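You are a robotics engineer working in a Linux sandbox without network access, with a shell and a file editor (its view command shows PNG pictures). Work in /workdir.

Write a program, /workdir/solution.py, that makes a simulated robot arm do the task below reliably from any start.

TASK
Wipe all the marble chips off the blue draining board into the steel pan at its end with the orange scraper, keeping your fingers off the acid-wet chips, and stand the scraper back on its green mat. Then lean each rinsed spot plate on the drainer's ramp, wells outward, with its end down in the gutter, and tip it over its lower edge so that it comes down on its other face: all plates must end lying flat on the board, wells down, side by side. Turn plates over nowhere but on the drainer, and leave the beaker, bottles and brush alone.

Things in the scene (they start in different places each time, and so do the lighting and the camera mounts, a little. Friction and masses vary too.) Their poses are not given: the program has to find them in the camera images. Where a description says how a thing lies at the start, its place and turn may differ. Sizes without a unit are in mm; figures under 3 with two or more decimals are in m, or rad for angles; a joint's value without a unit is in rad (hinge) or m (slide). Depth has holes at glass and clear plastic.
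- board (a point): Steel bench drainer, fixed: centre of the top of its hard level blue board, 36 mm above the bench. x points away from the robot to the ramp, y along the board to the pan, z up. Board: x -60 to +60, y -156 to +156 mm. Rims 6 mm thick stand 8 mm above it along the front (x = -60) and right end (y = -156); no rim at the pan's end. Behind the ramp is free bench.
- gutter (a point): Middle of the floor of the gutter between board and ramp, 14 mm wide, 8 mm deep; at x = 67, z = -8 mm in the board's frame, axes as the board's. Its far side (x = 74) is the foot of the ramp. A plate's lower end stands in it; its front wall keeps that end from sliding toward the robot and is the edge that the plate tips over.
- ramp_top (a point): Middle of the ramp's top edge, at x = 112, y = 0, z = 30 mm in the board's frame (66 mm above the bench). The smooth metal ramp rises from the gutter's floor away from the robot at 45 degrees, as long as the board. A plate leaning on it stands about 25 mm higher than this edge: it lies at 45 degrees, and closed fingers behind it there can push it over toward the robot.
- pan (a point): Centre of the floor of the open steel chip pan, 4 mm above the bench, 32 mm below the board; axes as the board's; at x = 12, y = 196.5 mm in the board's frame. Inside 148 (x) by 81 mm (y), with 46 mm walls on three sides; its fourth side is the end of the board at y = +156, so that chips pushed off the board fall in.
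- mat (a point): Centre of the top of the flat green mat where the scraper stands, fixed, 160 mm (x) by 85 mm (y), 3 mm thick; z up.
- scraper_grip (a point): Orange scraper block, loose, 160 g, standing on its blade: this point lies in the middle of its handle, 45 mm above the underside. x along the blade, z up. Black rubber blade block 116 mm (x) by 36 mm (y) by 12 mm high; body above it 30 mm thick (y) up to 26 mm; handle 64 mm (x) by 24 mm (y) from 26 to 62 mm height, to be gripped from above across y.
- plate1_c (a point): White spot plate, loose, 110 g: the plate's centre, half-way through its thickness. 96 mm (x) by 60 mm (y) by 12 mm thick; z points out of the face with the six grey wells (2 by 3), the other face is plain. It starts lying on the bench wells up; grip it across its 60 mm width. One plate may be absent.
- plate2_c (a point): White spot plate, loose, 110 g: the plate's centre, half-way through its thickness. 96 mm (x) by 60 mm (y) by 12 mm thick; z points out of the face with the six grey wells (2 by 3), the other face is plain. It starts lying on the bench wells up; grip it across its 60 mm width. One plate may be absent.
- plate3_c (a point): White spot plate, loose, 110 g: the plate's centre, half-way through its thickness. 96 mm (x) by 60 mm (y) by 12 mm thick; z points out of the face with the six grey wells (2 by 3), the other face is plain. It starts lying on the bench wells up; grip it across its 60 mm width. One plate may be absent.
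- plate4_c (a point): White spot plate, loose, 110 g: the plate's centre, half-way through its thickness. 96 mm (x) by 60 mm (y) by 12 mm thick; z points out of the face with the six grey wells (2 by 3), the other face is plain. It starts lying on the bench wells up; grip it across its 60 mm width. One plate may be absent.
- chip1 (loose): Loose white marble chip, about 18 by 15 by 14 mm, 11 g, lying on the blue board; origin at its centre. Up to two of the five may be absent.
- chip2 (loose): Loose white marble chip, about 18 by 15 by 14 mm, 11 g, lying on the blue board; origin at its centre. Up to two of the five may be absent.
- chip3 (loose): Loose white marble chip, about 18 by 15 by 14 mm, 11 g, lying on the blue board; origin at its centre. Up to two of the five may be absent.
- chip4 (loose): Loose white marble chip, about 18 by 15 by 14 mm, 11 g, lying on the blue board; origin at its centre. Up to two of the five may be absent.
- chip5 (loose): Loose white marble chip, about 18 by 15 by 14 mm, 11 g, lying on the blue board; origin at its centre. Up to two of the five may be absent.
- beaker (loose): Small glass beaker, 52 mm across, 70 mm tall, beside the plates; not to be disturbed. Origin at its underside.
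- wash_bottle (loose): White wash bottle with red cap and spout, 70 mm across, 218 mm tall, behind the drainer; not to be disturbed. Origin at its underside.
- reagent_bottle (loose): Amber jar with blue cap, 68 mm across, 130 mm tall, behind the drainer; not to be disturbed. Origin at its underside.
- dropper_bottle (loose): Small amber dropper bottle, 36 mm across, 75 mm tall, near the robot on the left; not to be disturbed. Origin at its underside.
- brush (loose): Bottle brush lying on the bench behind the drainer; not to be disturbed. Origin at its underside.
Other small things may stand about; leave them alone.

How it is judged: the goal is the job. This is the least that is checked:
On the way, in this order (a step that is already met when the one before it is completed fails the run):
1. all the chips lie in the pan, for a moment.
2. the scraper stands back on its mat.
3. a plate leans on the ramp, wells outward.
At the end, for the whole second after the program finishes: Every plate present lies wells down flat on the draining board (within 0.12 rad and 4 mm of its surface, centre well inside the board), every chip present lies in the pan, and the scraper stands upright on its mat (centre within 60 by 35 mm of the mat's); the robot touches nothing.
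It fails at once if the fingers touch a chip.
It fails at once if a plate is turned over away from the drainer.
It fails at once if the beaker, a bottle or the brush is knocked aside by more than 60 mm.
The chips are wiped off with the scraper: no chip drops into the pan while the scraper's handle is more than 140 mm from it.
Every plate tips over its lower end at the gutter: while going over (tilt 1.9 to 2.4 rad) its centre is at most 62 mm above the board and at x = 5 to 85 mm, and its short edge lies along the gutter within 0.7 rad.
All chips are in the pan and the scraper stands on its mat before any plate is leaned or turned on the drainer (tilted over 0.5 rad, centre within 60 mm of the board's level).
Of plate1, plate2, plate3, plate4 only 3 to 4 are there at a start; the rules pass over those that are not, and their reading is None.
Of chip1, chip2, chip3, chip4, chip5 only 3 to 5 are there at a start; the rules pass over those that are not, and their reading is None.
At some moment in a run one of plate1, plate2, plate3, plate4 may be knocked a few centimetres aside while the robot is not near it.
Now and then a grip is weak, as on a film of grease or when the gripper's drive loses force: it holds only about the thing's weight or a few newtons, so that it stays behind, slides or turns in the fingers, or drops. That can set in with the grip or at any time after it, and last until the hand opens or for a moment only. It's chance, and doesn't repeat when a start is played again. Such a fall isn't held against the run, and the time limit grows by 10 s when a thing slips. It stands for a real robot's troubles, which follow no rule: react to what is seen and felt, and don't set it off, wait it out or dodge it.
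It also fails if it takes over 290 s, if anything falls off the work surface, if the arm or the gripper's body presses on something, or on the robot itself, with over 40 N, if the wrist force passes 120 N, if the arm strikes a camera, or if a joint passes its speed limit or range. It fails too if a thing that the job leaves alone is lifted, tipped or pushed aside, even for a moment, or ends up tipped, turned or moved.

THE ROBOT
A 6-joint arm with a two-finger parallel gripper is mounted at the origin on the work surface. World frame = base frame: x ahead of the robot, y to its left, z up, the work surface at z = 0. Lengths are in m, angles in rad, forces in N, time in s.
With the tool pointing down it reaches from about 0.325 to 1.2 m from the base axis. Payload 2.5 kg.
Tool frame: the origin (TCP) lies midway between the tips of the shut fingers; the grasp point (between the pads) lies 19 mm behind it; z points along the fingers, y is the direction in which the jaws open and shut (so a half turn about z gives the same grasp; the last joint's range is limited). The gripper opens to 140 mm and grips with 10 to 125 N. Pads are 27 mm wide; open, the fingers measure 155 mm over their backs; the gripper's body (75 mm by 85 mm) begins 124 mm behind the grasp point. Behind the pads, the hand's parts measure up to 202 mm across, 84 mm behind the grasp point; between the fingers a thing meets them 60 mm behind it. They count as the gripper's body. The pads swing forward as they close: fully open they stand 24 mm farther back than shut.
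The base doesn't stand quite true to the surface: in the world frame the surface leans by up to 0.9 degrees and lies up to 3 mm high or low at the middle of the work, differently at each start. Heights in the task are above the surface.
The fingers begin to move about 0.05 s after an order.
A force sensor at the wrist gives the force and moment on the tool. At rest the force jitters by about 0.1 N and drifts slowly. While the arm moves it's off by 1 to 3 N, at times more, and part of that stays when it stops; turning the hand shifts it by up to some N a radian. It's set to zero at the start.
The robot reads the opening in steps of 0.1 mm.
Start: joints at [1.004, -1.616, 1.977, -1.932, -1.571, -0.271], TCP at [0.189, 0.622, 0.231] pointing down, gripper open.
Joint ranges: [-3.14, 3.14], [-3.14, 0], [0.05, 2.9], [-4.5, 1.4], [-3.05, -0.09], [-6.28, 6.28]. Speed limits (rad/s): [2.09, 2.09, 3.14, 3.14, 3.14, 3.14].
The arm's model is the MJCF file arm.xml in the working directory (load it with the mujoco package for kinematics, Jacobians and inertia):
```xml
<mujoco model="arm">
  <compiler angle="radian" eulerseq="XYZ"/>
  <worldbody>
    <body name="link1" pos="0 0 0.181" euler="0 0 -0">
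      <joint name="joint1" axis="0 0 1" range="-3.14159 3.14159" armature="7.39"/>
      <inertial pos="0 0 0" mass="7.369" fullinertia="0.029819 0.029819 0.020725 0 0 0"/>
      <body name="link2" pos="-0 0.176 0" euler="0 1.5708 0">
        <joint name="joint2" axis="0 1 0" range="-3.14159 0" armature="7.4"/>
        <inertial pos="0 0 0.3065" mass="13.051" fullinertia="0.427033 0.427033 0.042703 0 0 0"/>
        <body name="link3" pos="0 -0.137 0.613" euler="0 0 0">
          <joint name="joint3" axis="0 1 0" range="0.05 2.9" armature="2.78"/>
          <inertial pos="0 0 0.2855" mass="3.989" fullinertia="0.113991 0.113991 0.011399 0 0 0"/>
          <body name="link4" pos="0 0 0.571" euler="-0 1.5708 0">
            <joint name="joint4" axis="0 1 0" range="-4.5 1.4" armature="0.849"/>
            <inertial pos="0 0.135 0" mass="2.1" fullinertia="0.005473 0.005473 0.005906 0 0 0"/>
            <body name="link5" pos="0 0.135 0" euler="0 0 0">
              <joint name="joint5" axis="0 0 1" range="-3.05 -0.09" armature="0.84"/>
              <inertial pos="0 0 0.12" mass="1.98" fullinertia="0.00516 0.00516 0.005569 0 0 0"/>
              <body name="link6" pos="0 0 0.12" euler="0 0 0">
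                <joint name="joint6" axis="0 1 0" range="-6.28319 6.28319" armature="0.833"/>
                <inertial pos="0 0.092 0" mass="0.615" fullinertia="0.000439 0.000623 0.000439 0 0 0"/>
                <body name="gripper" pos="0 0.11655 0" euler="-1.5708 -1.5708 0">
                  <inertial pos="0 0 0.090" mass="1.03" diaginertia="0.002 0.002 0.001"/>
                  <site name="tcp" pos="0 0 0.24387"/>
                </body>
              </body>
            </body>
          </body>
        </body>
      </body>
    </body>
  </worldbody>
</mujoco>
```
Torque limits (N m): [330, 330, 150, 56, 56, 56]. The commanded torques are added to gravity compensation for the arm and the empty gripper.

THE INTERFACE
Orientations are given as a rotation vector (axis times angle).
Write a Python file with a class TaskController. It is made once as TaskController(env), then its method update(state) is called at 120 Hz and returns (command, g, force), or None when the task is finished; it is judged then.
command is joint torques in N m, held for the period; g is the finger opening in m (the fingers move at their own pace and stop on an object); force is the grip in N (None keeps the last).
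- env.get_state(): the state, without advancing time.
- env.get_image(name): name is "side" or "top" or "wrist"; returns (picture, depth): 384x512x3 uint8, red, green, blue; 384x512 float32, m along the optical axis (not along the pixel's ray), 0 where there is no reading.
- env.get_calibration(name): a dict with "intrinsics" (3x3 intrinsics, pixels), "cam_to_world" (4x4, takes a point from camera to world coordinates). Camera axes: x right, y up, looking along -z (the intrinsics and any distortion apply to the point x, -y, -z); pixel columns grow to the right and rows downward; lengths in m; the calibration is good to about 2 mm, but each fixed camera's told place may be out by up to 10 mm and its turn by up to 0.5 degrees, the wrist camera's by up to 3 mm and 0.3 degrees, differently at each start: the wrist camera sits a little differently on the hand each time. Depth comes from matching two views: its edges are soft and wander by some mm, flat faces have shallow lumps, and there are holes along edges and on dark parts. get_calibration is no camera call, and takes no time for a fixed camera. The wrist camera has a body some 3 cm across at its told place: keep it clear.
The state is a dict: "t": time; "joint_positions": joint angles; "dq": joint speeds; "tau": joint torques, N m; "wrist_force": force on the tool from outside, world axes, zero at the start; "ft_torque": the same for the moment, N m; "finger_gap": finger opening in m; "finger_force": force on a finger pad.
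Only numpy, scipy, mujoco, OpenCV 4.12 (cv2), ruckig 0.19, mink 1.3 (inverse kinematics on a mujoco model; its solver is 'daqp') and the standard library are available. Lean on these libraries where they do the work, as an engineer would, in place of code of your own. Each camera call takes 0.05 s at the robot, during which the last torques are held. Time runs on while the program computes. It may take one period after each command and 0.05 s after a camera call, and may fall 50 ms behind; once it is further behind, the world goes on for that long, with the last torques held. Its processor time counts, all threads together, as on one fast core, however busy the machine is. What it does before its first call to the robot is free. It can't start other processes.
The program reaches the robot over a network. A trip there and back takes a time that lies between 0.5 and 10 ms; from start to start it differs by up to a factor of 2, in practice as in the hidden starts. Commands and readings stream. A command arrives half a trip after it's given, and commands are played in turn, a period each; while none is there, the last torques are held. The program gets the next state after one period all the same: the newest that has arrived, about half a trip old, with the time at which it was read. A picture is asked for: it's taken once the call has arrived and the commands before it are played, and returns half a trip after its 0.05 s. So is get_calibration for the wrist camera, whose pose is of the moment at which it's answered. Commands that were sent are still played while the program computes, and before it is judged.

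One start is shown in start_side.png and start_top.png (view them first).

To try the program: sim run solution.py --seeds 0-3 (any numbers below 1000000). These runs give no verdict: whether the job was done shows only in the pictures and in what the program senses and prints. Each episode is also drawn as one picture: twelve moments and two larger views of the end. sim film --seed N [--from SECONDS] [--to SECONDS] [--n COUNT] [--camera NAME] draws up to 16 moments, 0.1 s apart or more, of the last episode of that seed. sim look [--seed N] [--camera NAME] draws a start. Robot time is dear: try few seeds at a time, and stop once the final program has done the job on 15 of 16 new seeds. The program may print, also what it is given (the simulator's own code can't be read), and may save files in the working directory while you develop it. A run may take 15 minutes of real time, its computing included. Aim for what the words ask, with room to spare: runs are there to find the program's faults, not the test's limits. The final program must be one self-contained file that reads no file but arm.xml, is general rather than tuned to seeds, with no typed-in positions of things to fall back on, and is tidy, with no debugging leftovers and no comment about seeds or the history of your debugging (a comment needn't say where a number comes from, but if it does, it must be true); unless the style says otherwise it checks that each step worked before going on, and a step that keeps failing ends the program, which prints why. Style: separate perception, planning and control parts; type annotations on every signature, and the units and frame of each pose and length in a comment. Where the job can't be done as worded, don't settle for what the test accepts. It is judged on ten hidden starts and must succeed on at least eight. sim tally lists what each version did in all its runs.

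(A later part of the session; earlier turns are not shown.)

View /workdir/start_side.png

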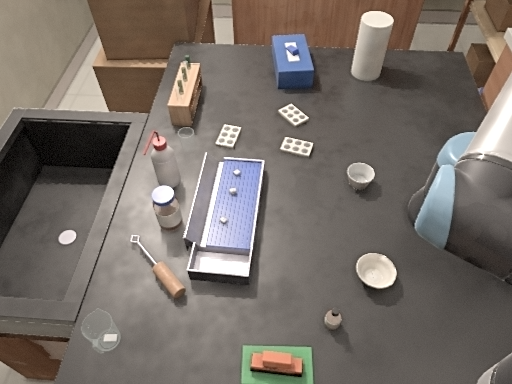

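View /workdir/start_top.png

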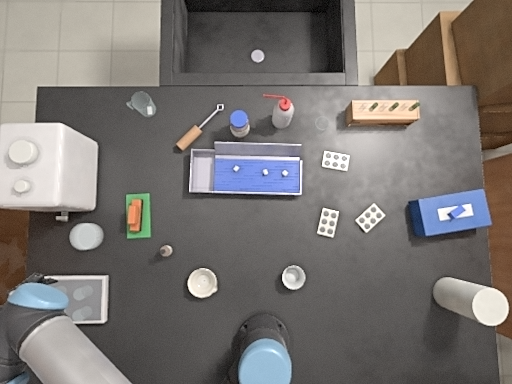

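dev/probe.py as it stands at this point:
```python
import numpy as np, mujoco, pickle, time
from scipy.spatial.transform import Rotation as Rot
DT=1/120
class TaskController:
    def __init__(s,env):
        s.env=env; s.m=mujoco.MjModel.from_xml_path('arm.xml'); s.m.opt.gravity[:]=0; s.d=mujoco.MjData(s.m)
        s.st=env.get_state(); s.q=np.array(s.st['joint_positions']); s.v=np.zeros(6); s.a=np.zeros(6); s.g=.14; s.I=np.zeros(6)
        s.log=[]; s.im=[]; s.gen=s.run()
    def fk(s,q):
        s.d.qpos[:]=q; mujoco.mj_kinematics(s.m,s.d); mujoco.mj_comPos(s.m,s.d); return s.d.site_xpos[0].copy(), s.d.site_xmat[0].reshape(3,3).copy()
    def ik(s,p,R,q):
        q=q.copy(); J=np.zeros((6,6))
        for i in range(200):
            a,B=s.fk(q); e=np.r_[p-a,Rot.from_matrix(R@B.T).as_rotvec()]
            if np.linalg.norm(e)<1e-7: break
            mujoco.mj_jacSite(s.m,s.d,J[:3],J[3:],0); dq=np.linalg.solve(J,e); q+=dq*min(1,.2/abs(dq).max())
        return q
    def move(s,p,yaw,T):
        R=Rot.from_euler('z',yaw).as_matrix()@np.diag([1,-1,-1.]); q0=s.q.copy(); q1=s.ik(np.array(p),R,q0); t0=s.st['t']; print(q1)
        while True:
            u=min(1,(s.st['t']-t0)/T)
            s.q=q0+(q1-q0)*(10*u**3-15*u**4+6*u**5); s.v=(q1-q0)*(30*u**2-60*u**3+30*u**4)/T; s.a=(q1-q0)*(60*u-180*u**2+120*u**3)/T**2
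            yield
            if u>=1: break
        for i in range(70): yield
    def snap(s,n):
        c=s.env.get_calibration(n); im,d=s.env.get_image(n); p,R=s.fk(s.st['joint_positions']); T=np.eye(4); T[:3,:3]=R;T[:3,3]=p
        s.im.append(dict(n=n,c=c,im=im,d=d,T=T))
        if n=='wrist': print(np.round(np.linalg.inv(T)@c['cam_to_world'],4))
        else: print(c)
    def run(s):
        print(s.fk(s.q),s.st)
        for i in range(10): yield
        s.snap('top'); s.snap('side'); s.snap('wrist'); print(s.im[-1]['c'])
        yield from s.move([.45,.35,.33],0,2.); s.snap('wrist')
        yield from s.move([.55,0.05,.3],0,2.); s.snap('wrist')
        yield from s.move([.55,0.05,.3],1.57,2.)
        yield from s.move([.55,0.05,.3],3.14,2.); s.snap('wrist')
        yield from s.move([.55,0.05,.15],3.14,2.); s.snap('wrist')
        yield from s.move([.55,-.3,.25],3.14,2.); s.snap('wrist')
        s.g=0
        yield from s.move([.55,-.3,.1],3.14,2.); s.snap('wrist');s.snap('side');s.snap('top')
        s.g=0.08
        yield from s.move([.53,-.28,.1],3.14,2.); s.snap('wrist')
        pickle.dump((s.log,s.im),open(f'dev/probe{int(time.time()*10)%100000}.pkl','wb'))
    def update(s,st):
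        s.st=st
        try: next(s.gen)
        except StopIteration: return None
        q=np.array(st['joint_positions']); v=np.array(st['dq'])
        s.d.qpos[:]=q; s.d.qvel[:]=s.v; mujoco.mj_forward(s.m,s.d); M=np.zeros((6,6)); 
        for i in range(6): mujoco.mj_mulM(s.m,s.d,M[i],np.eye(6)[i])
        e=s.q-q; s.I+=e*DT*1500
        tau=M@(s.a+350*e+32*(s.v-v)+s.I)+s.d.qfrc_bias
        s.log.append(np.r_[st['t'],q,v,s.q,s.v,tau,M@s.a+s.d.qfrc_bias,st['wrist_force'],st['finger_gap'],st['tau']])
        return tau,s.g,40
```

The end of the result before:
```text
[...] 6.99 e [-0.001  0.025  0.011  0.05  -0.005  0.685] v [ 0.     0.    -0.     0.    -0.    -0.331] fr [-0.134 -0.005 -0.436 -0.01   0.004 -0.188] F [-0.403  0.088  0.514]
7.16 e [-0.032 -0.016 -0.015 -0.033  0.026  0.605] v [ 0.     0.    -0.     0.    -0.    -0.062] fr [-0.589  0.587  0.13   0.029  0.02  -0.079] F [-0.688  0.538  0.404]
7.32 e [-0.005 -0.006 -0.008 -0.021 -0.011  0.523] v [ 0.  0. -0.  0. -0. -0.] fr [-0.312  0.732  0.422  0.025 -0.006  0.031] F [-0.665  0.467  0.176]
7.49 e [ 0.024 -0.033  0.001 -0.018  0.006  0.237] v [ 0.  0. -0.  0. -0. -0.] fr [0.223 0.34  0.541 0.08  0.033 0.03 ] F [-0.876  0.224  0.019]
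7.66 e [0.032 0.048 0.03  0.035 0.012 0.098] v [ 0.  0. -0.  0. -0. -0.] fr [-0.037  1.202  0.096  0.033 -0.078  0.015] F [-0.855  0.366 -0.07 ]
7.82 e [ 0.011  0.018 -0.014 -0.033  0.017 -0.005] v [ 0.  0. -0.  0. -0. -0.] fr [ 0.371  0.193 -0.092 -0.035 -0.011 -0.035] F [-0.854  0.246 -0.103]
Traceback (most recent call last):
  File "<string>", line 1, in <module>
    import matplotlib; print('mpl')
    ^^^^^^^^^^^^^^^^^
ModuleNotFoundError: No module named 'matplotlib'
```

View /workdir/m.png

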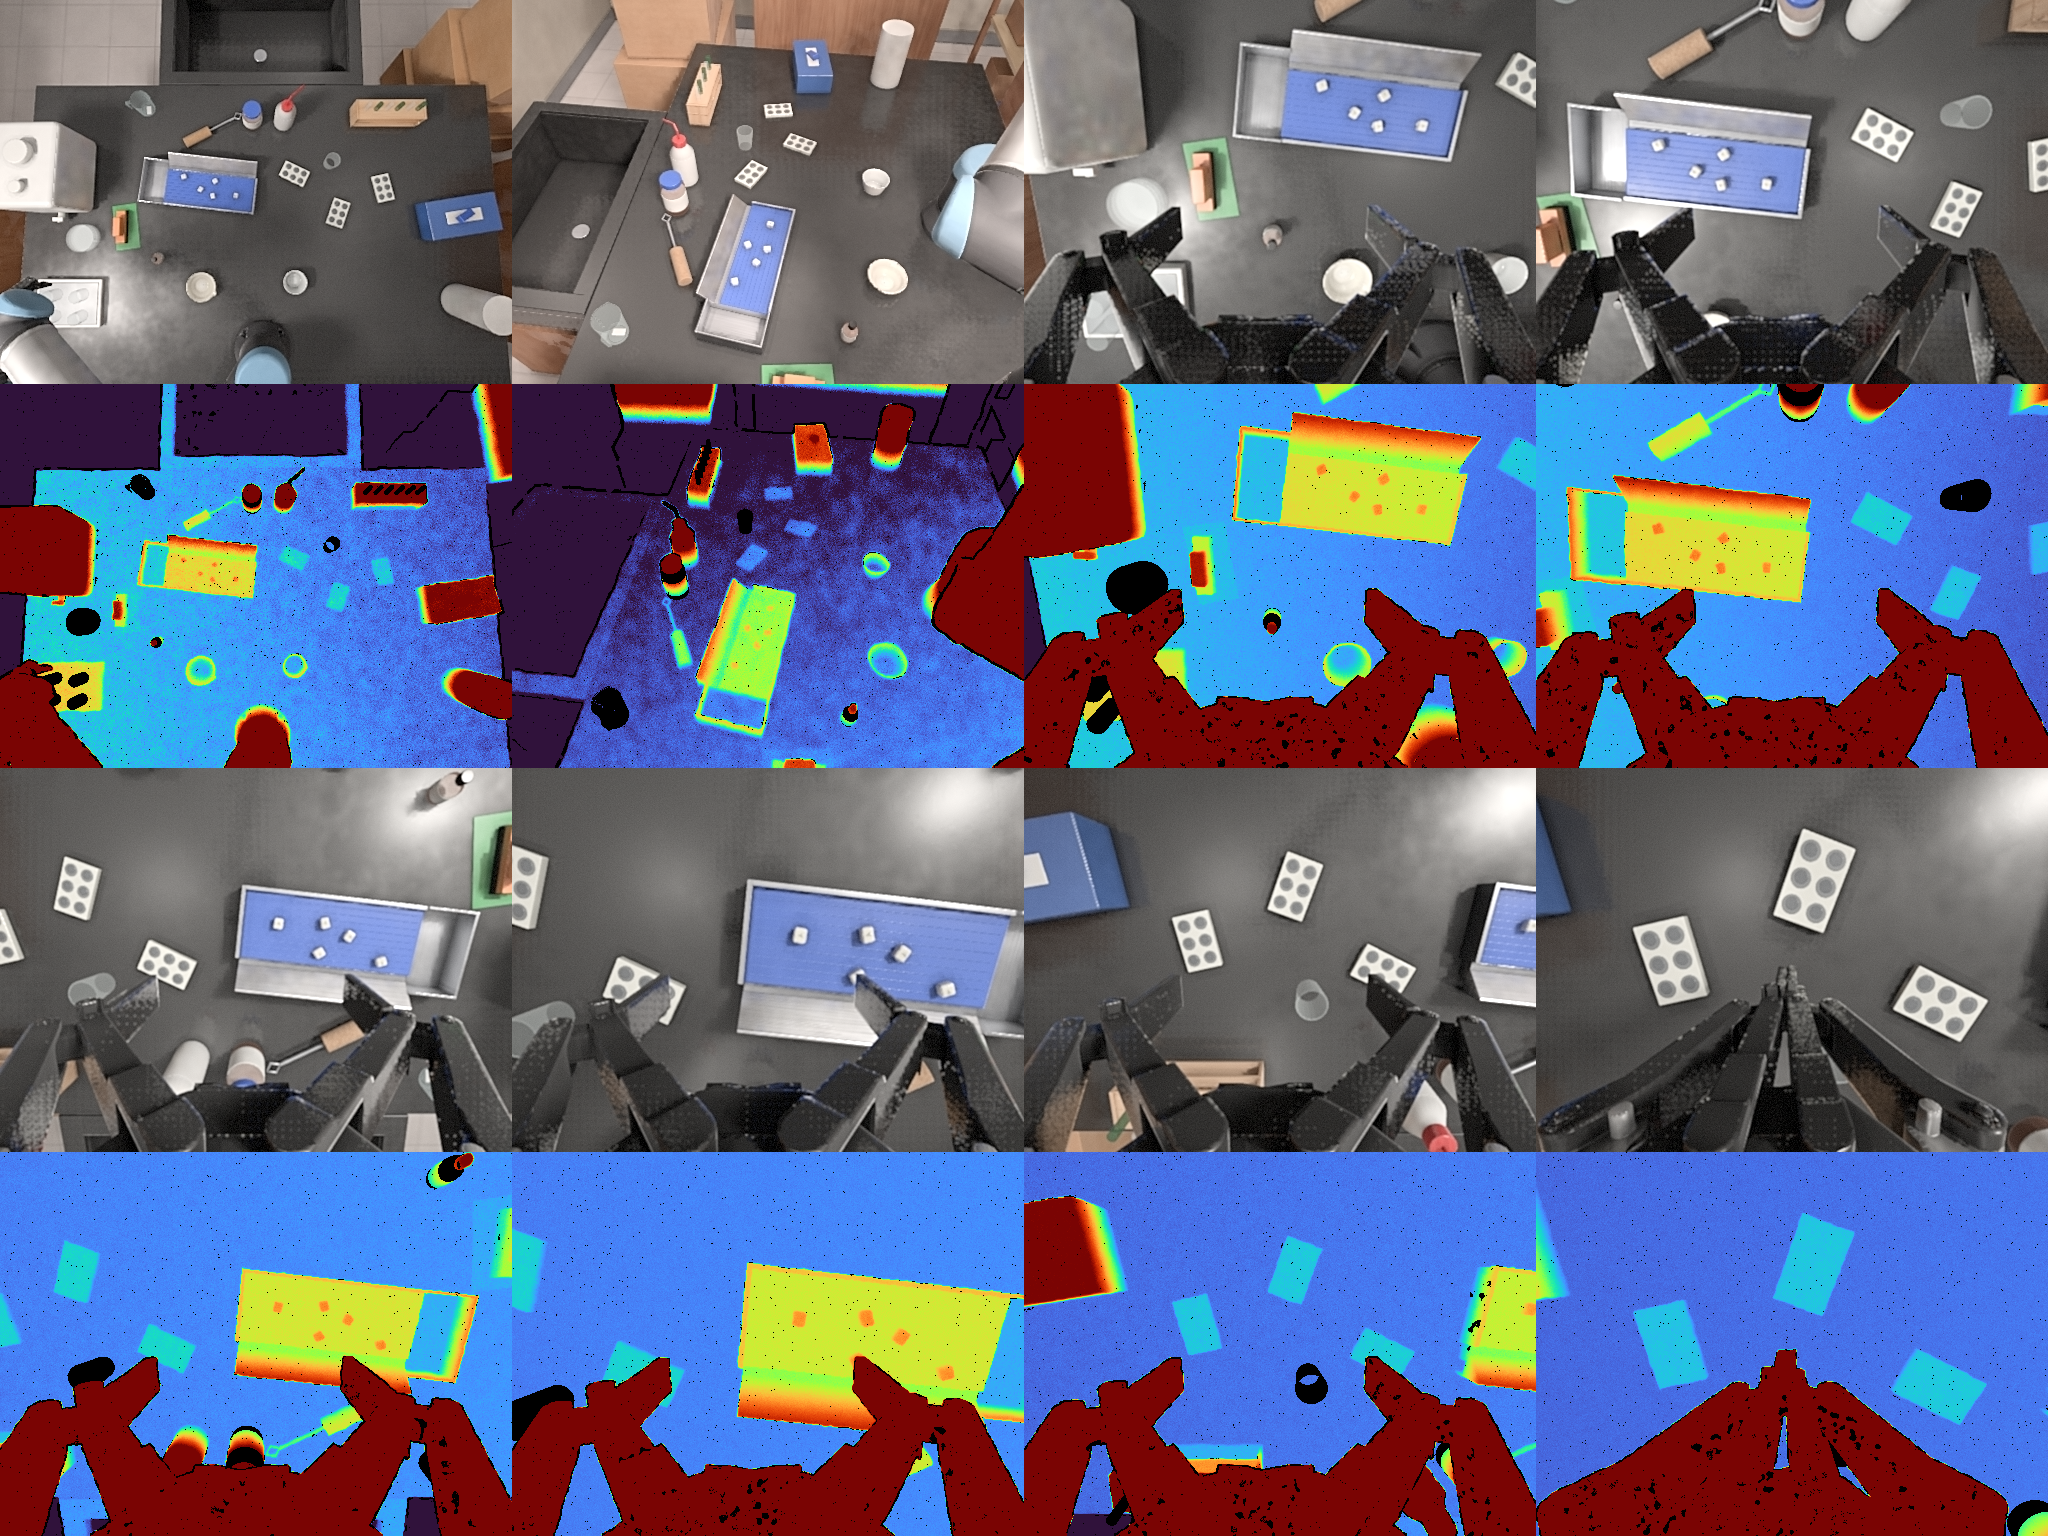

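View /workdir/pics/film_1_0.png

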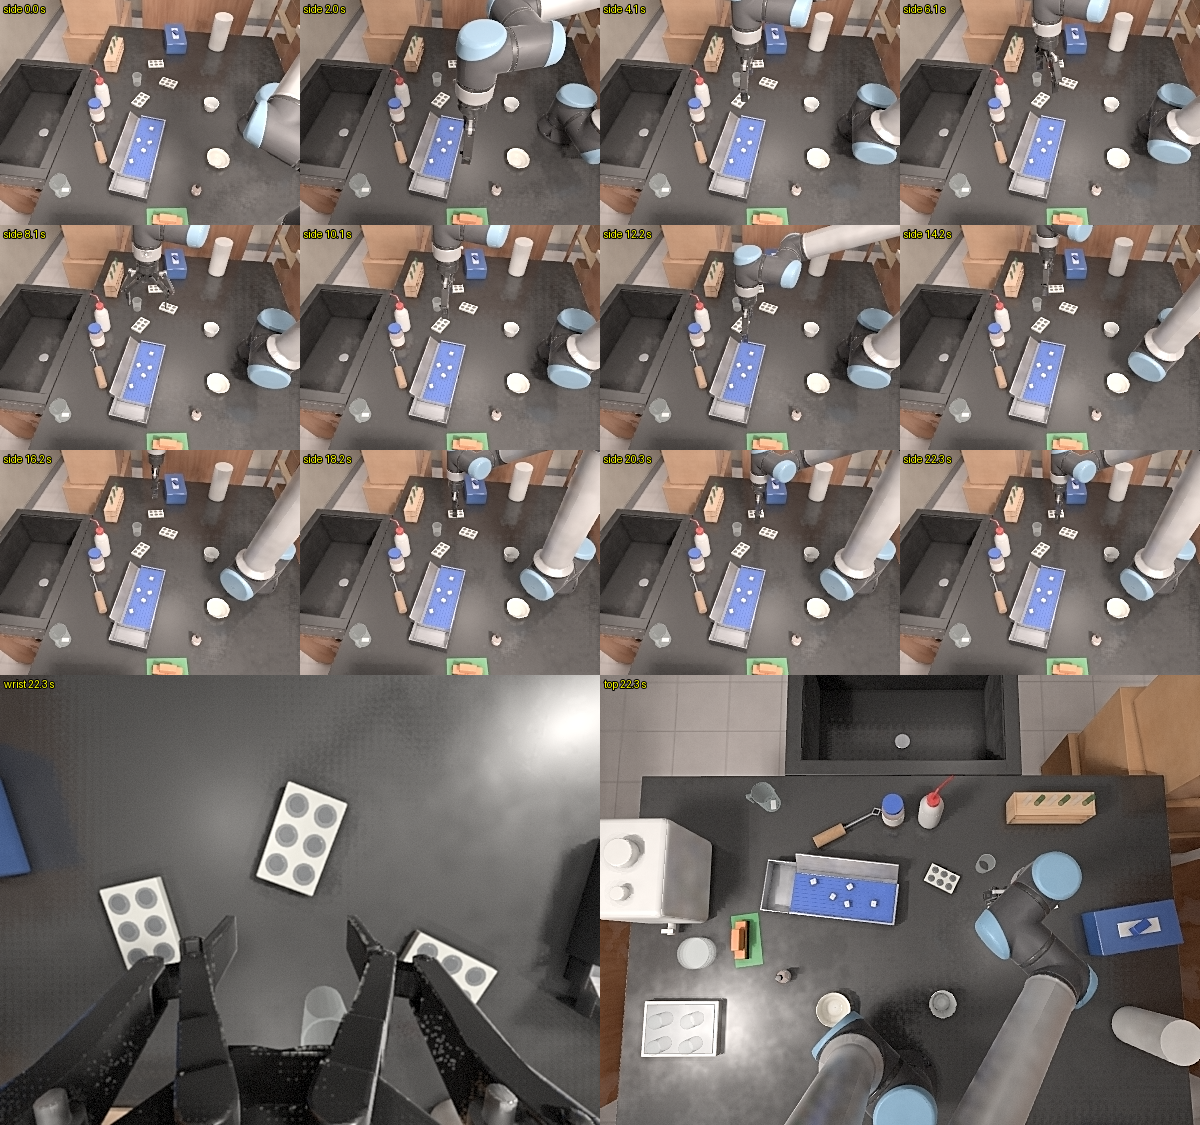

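```bash
cd /workdir; cat > dev/b.py <<'E'
import pickle,cv2,numpy as np,glob
np.set_printoptions(precision=4,suppress=True,linewidth=200)
log,ims=pickle.load(open(glob.glob('dev/probe*.pkl')[0],'rb'))
L=np.array(log)
for j in range(6):
    m=abs(L[:,19+j])>.02
    if m.sum()>5: print(j,np.linalg.lstsq(np.c_[L[m,19+j],np.sign(L[m,19+j])],(L[:,25+j]-L[:,31+j])[m],rcond=None)[0])
g=L[:,40];i=np.argmax(g<.139);print(L[i:i+200:12,[0,40]].T)
def cloud(i):
    d=i['d'];K=i['c']['intrinsics'];T=i['c']['cam_to_world'];v,u=np.mgrid[:384,:512]
    return np.stack([(u-K[0,2])/K[0,0]*d,-(v-K[1,2])/K[1,1]*d,-d],-1)@T[:3,:3].T+T[:3,3]
def plane(p):
    m=np.ones(len(p),bool);A=np.c_[p[:,:2]-[.55,0],np.ones(len(p))]
    for t in(.01,.005,.003,.003,.003):
        c=np.linalg.lstsq(A[m],p[m,2],rcond=None)[0];r=p[:,2]-A@c;m=abs(r)<t
    return c,r[m].std()
out=[]
for k,i in enumerate(ims):
    P=cloud(i);hsv=cv2.cvtColor(i['im'],cv2.COLOR_RGB2HSV);ok=i['d']>0
    b=ok&(abs(P[...,2])<.02)&(hsv[...,2]<150)
    print(k,i['n'],'bench',plane(P[b]))
    m=ok&(abs(hsv[...,0].astype(int)-114)<10)&(hsv[...,1]>80)&(abs(P[...,2]-.036)<.015)&(P[...,1]>-.1)&(P[...,0]>.4)
    if m.sum()>500:
        m=cv2.morphologyEx(m.astype('u1'),cv2.MORPH_OPEN,np.ones((3,3)))>0
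        print('   board',plane(P[m]),cv2.minAreaRect((P[m][:,:2]*1e3).astype('f4')),np.median(hsv[m],0))
    w=(ok&(hsv[...,2]>185)&(abs(P[...,2]-.012)<.012)).astype('u1');n,l,s,_=cv2.connectedComponentsWithStats(cv2.morphologyEx(w,cv2.MORPH_CLOSE,np.ones((3,3))))
    for j in range(1,n):
        if s[j,4]>150:
            p=P[(l==j)&(w>0)];r=cv2.minAreaRect((p[:,:2]*1e3).astype('f4'))
            if 50<min(r[1])<70 and 90<max(r[1])<106: print('   plate',np.round(np.r_[r[0],r[1],r[2],np.median(p[:,2])*1e3],1))
    if k in(7,8,11):
        Q=(P[ok]-i['T'][:3,3])@i['T'][:3,:3];Q=Q[(Q[:,2]<.02)]*1e3
        im=np.zeros((450,1000,3),'u1')
        for x,y,z in Q:
            if abs(y)<120 and -130<z: cv2.circle(im,(int(330+y*2.7),int(390+z*2.7)),0,(255,255,255)); cv2.circle(im,(int(830+x*2.7),int(390+z*2.7)),0,(255,255,255))
        for z in range(0,-140,-20): cv2.line(im,(0,int(390+z*2.7)),(1000,int(390+z*2.7)),(0,0,120))
        for y in range(-120,140,20): cv2.line(im,(int(330+y*2.7),0),(int(330+y*2.7),450),(0,0,120))
        for y in range(-40,60,20): cv2.line(im,(int(830+y*2.7),0),(int(830+y*2.7),450),(0,0,120))
        out.append(im)
cv2.imwrite('m.png',np.vstack(out))
cv2.imwrite('m2.png',np.hstack([cv2.resize(ims[6]['im'][80:300,200:512,::-1],None,fx=3,fy=3,interpolation=0),cv2.resize(ims[3]['im'][20:240,140:460,::-1],None,fx=3,fy=3,interpolation=0)]))
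E
python dev/b.py
```

View /workdir/m.png

View /workdir/m2.png

```text
0 [2.5146 1.0322]
1 [2.5796 0.1996]
2 [ 1.8652 -0.0055]
3 [0.5473 0.0064]
5 [0.4802 0.0573]
[[15.75   15.85   15.95   16.05   16.15   16.25   16.35   16.45   16.55   16.65   16.75   16.85   16.95   17.05   17.15   17.25   17.35  ]
 [ 0.1377  0.1134  0.0884  0.0634  0.0384  0.0134  0.      0.      0.      0.      0.      0.      0.      0.      0.      0.      0.    ]]
0 top bench (array([-0.0018,  0.0101,  0.0072]), np.float64(0.0015811489942837184))
   board (array([-0.0056,  0.0088,  0.0433]), np.float64(0.001552120909746328)) ((552.71826171875, 186.17063903808594), (310.9449157714844, 119.34187316894531), 83.08755493164062) [112. 128. 193.]
   plate [ 614.2 -116.7   96.8   63.1   64.3   16.3]
   plate [ 558.5 -435.5   94.8   63.9   12.1   13.7]
   plate [ 470.3 -270.8   60.9   95.6   69.9   15.3]
1 side bench (array([-0.0075,  0.012 , -0.0044]), np.float64(0.00154423627032359))
   board (array([-0.0116,  0.0092,  0.0323]), np.float64(0.0014574853649491663)) ((540.2579956054688, 183.91390991210938), (312.6169128417969, 114.71743774414062), 83.47543334960938) [113. 104. 234.]
   plate [ 550.  -434.2   96.2   62.5   12.     3.8]
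   plate [ 460.2 -266.7   63.3   94.8   74.4    3.8]
   plate [ 602.5 -115.3   97.2   65.    61.5    5.2]
2 wrist bench (array([-0.0054,  0.0091,  0.0028]), np.float64(0.000862780930169165))
   board (array([-0.0153,  0.0085,  0.0385]), np.float64(0.0008073210353104357)) ((519.5965576171875, 274.27294921875), (142.2158203125, 39.422332763671875), 84.4211196899414) [112. 122. 182.]
3 wrist bench (array([-0.0012,  0.0132,  0.0036]), np.float64(0.0009988421032163539))
   board (array([-0.0027,  0.0132,  0.0395]), np.float64(0.0009556028449392075)) ((544.3101806640625, 185.46034240722656), (311.7397766113281, 119.62934875488281), 83.55262756347656) [113. 111. 213.]
   plate [ 609.8 -110.8   90.4   62.7   62.8   14.2]
   plate [572.1 370.9  59.1 101.3  84.9  12.5]
4 wrist bench (array([-0.0012,  0.0132,  0.0051]), np.float64(0.0009596537071568371))
   board (array([-0.0023,  0.0134,  0.0409]), np.float64(0.0009082879985518053)) ((542.950927734375, 184.15895080566406), (306.93865966796875, 120.99095916748047), 83.86353302001953) [113.  96. 225.]
   plate [ 606.3 -118.6  101.6   61.9   63.4   15.2]
5 wrist bench (array([0.0007, 0.0034, 0.0056]), np.float64(0.0009992385200832696))
   board (array([-0.0006,  0.0034,  0.0414]), np.float64(0.0009203011495781798)) ((547.493408203125, 187.45919799804688), (319.0826721191406, 119.78884887695312), 83.30530548095703) [113. 107. 225.]
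   plate [ 468.3 -273.7   64.    99.2   68.8   16.3]
   plate [ 610.1 -120.3   97.6   66.    63.8   17. ]
6 wrist bench (array([0.0001, 0.0035, 0.0049]), np.float64(0.0007917382803508245))
   board (array([-0.0007,  0.0034,  0.0407]), np.float64(0.0007595648675188792)) ((547.6685791015625, 188.86964416503906), (322.1167297363281, 122.64157104492188), 83.02474212646484) [113. 110. 210.]
7 wrist bench (array([0.0002, 0.0035, 0.0037]), np.float64(0.0009001626413684277))
   board (array([-0.0008,  0.0012,  0.0396]), np.float64(0.0008456302567289904)) ((533.0267333984375, 78.56702423095703), (88.7857437133789, 116.85135650634766), 83.6117935180664) [113.  97. 220.]
   plate [ 466.2 -273.    61.6   98.4   70.    14.4]
   plate [ 557.1 -438.9   98.4   63.9   12.2   13.9]
   plate [ 610.4 -117.4  103.5   62.3   63.8   15.1]
8 wrist bench (array([0.0001, 0.0034, 0.003 ]), np.float64(0.0007455103468325789))
   plate [ 466.1 -272.    61.6   98.3   69.8   13.9]
   plate [ 557.4 -438.    98.2   64.    12.5   13.4]
9 side bench (array([-0.0073,  0.012 , -0.0044]), np.float64(0.0015304573538227509))
   board (array([-0.0147,  0.0095,  0.0323]), np.float64(0.0014750272958185407)) ((540.229736328125, 184.5139923095703), (313.0780944824219, 115.46094512939453), 83.42017364501953) [113. 105. 235.]
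   plate [ 459.4 -267.8   64.2   94.8   69.3    3.7]
   plate [ 602.5 -114.6   99.3   63.2   63.7    4.3]
10 top bench (array([-0.0018,  0.01  ,  0.0072]), np.float64(0.001578283279738137))
   board (array([-0.0023,  0.008 ,  0.0436]), np.float64(0.0015910221388673207)) ((552.5848388671875, 187.97418212890625), (314.77020263671875, 118.50345611572266), 83.1170883178711) [112. 128. 204.]
   plate [ 613.3 -117.3   96.1   63.1   64.7   16.5]
11 wrist bench (array([0.0002, 0.0034, 0.0031]), np.float64(0.0007449337539201842))
   plate [ 466.6 -272.2   61.7   99.1   69.8   14. ]
   plate [ 552.2 -438.6   90.7   67.4   15.9   13.4]
```

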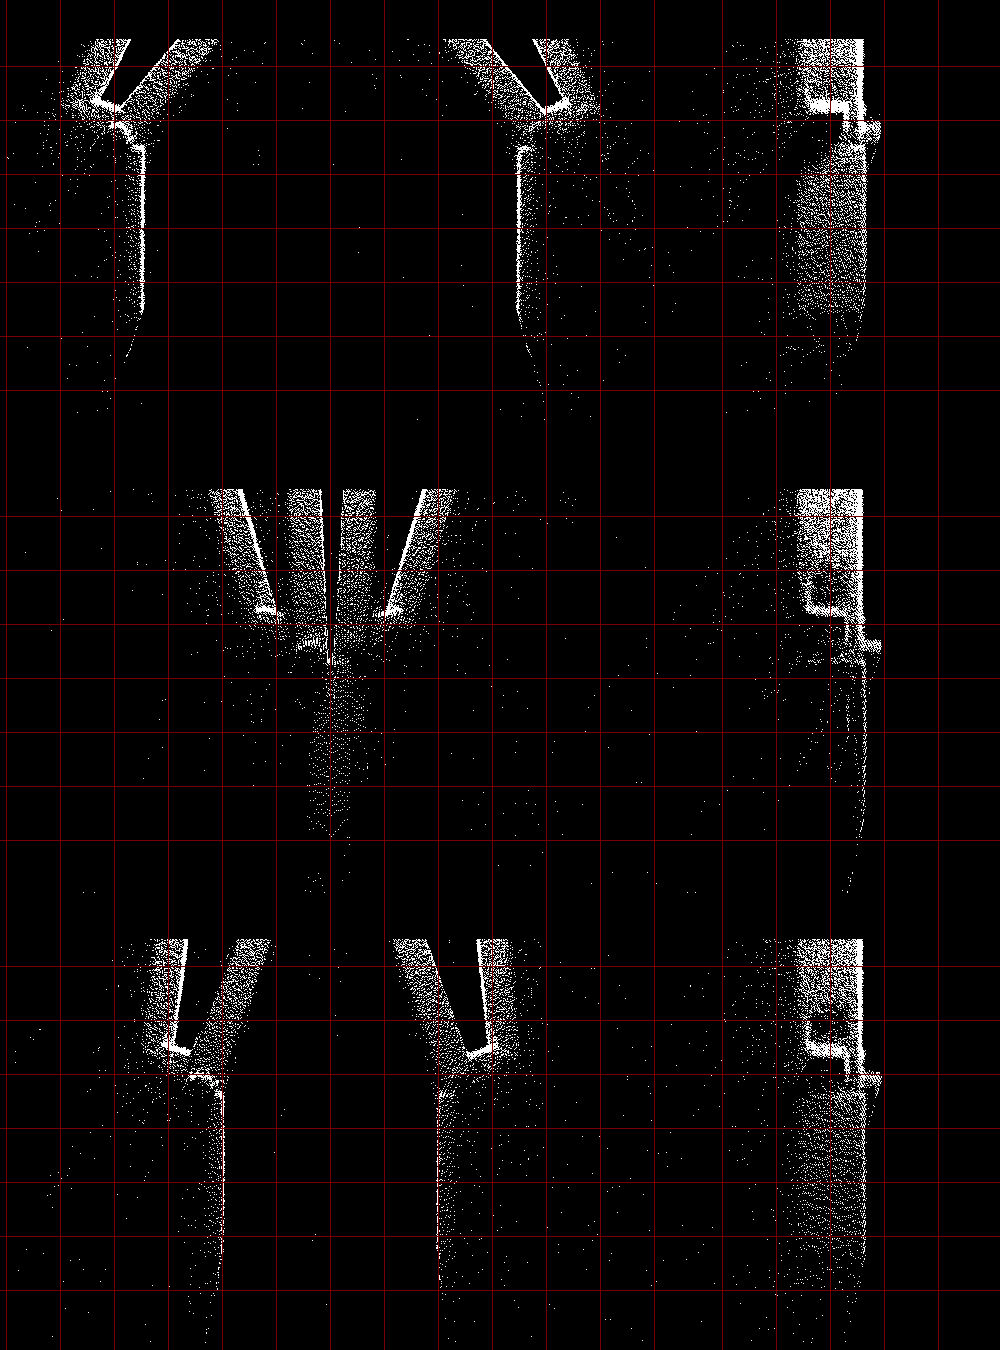

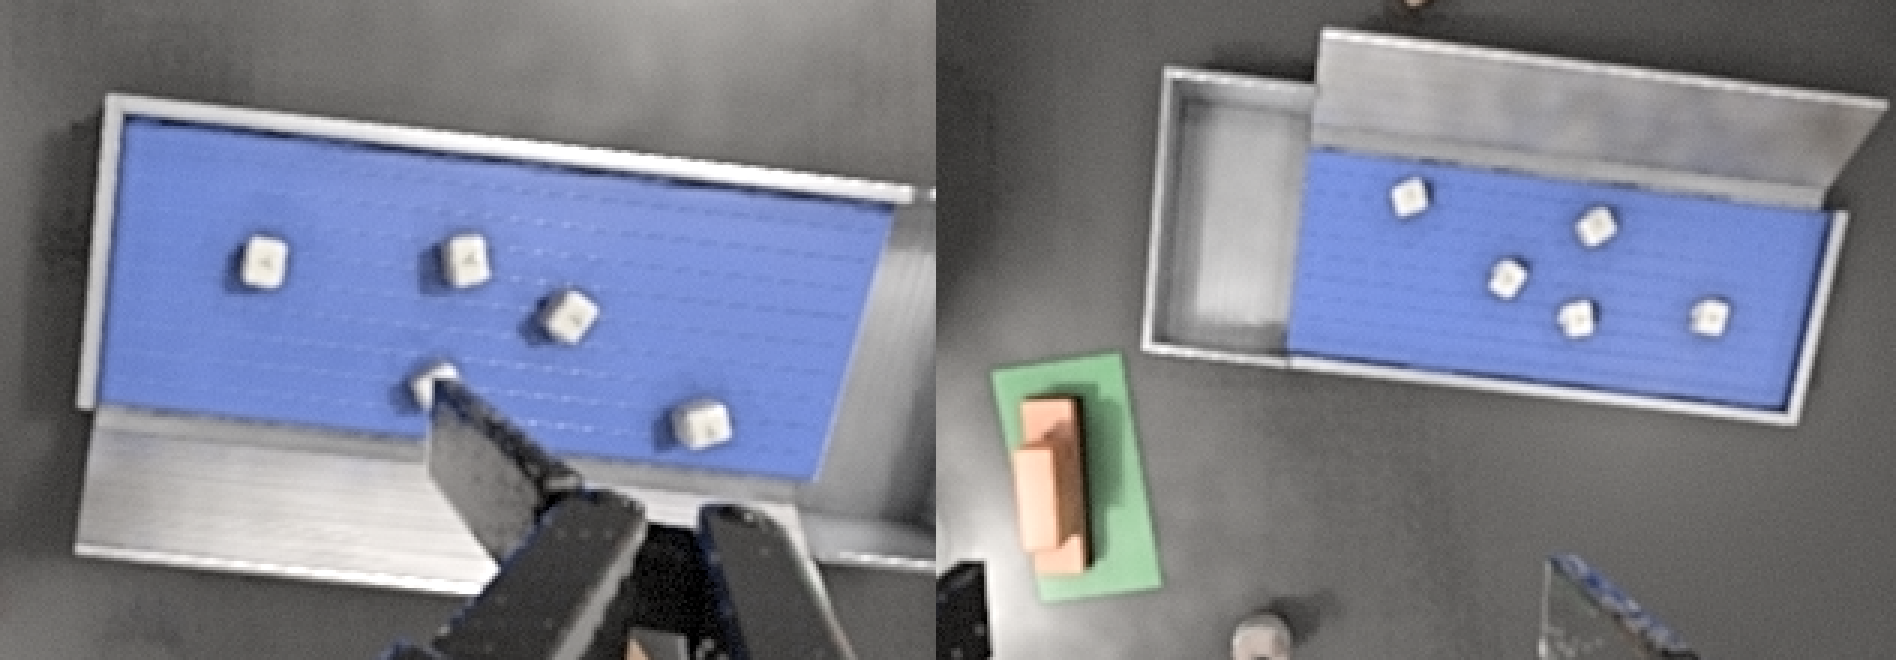

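```bash
cd /workdir; rm pics/look*; time (for s in $(seq 10 39); do sim look --seed $s --camera top; done > looks.txt); python -c "
import cv2,numpy as np
I=[cv2.imread(l.split()[-1])[60:310,90:460] for l in open('looks.txt')]
I=[cv2.putText(i.copy(),str(10+k),(5,240),0,.6,(0,255,255),2) for k,i in enumerate(I)]
cv2.imwrite('m.png',np.vstack([np.hstack(I[k:k+5]) for k in range(0,30,5)]))"
```

View /workdir/m.png

```text

real	5m58.968s
user	0m1.473s
sys	0m0.961s
```

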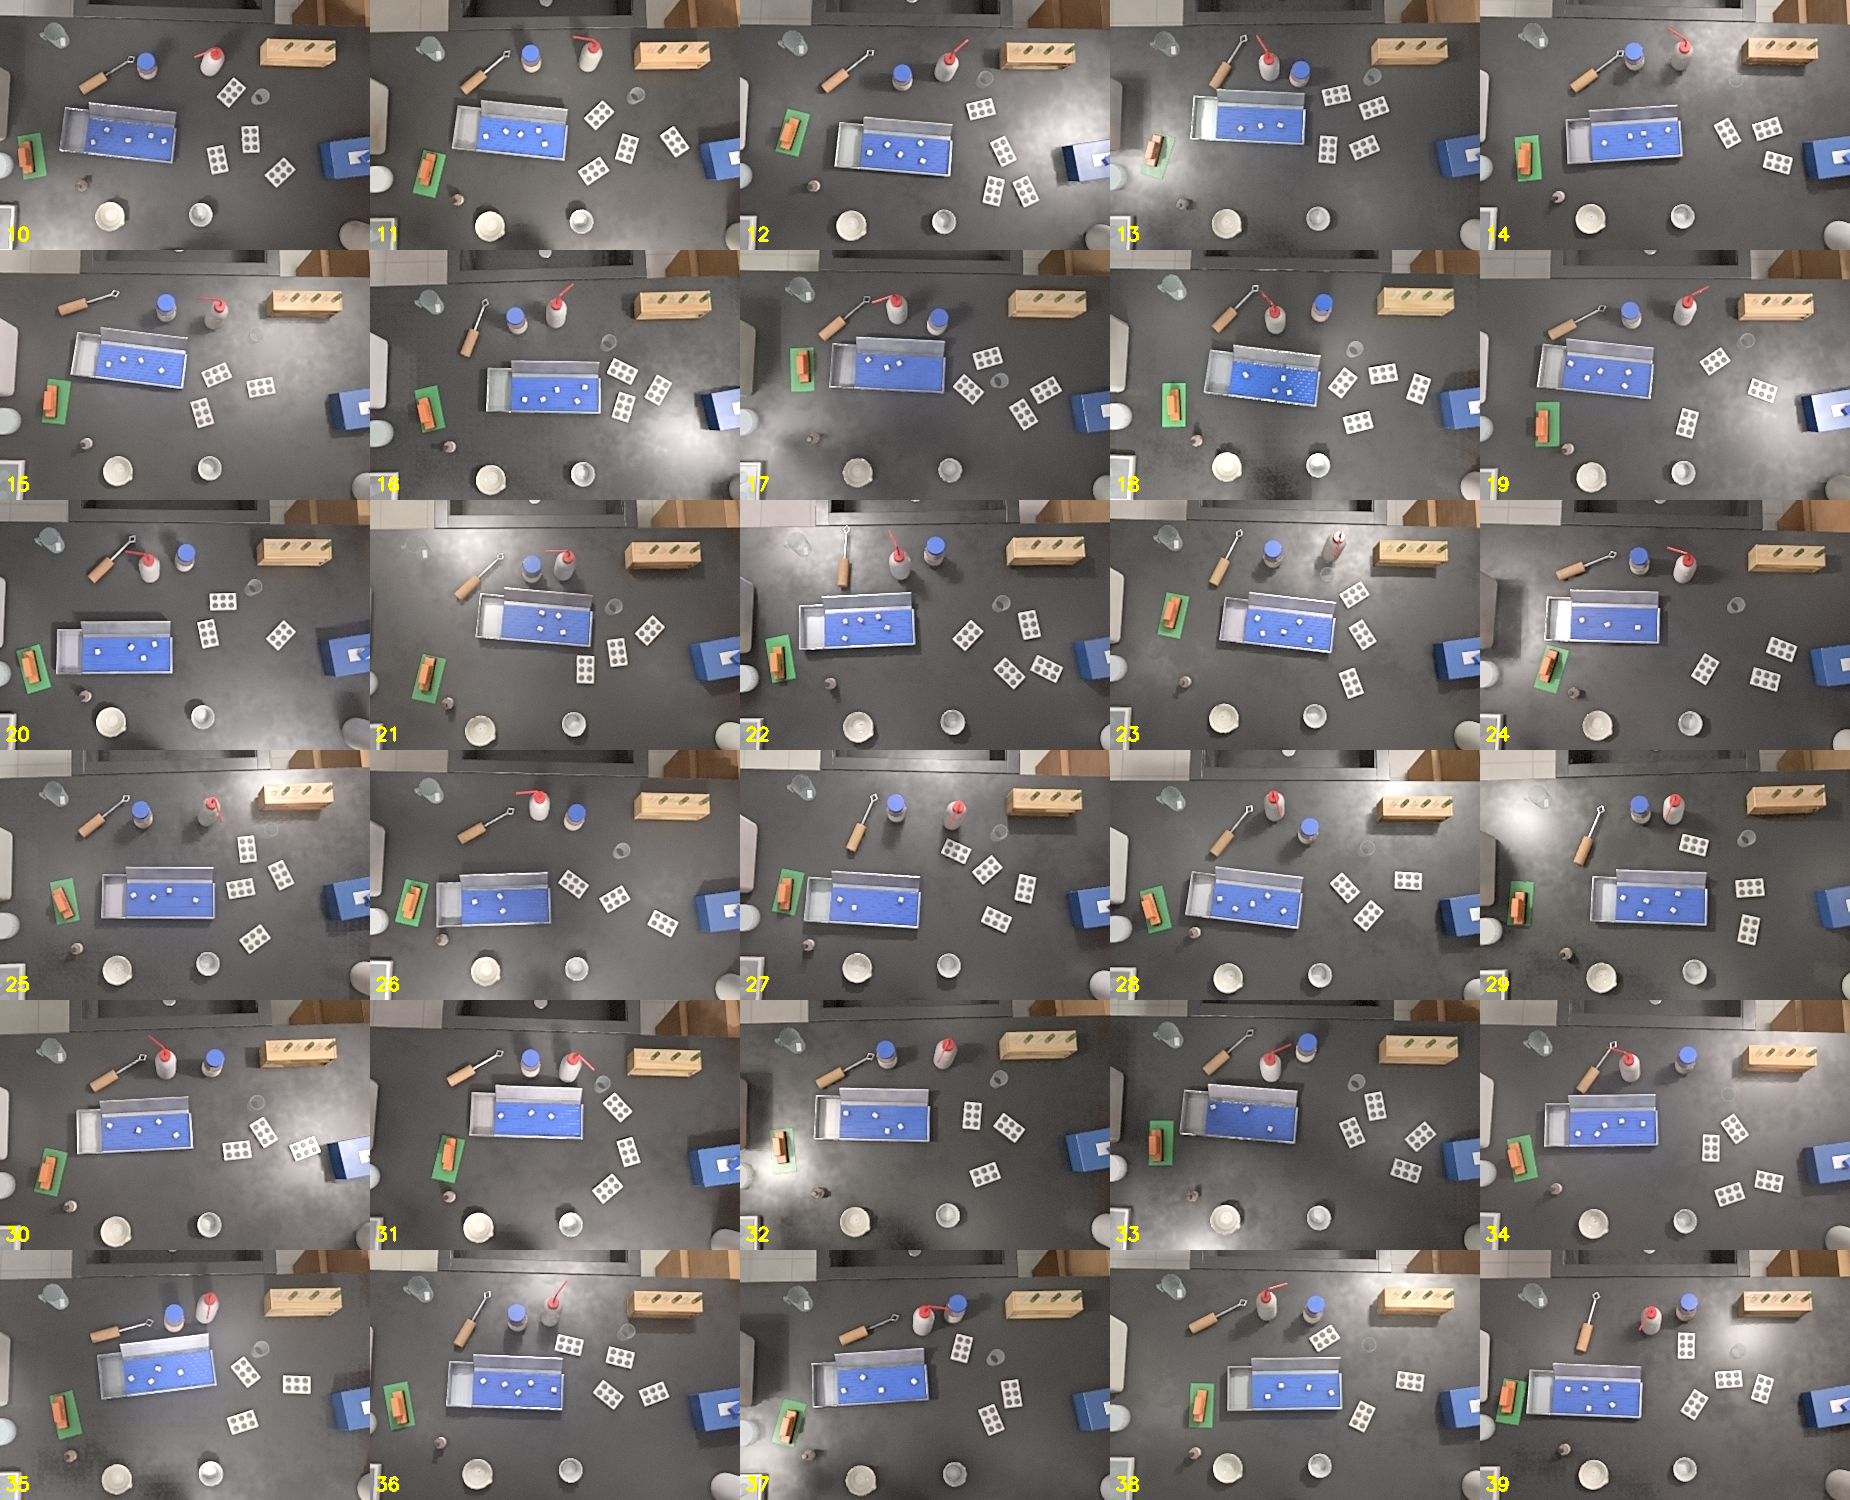

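```bash
cd /workdir; python - <<'E'
s=open('dev/probe.py').read()
a=s.index("        print(s.fk(s.q),s.st)"); b=s.index("        pickle.dump")
s=s[:a]+'''        for i in range(5): yield
        s.snap('top'); s.snap('side')
        yield from s.move([.42,.38,.25],0,1.2); s.snap('wrist')
        yield from s.move([.5,0.08,.27],0,1.2); s.snap('wrist')
        yield from s.move([.58,0.08,.27],-3.1,2.2); s.snap('wrist')
'''+s[b:]
s=s.replace("range(70)","range(25)").replace("; print(q1)","").replace("if n=='wrist': print(np.round(np.linalg.inv(T)@c['cam_to_world'],4))\n        else: print(c)","").replace("dev/probe{int(time.time()*10)%100000}","dev/s{int(s.im[0][\"im\"].sum())%100000}").replace("        pickle.dump","        print(int(s.im[0]['im'].sum())%100000)\n        pickle.dump")
open('dev/probe2.py','w').write(s)
E
time sim run dev/probe2.py --seeds 13,21,31,32,35,36
```

```text
seed 13: ran (6.65 s, 0.17 s of it while the program computed)
  peaks (forces smoothed over 0.04 s; joint_speed as a share of its limit): {'wrist_N': 16.84, 'joint_speed': 0.85}
  printed:
    18655
seed 21: ran (6.78 s, 0.42 s of it while the program computed)
  peaks (forces smoothed over 0.04 s; joint_speed as a share of its limit): {'wrist_N': 25.58, 'joint_speed': 1.01}
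  printed:
    56455
seed 31: ran (6.64 s, 0.24 s of it while the program computed)
  peaks (forces smoothed over 0.04 s; joint_speed as a share of its limit): {'wrist_N': 22.88, 'joint_speed': 0.85}
  printed:
    72938
seed 32: ran (6.81 s, 0.38 s of it while the program computed)
  peaks (forces smoothed over 0.04 s; joint_speed as a share of its limit): {'wrist_N': 20.38, 'joint_speed': 0.85}
  printed:
    41781
seed 35: ran (6.64 s)
  peaks (forces smoothed over 0.04 s; joint_speed as a share of its limit): {'wrist_N': 3.27, 'joint_speed': 0.84}
  printed:
    11256
seed 36: ran (6.64 s)
  peaks (forces smoothed over 0.04 s; joint_speed as a share of its limit): {'wrist_N': 3.27, 'joint_speed': 0.84}
  printed:
    62495
seed 13 drawn, picture: /workdir/pics/film_7_13.png
seed 21 drawn, picture: /workdir/pics/film_7_21.png
seed 31 drawn, picture: /workdir/pics/film_7_31.png
seed 32 drawn, picture: /workdir/pics/film_7_32.png
seed 35 drawn, picture: /workdir/pics/film_7_35.png
seed 36 drawn, picture: /workdir/pics/film_7_36.png
6 run

real	1m17.355s
user	0m0.046s
sys	0m0.031s
```

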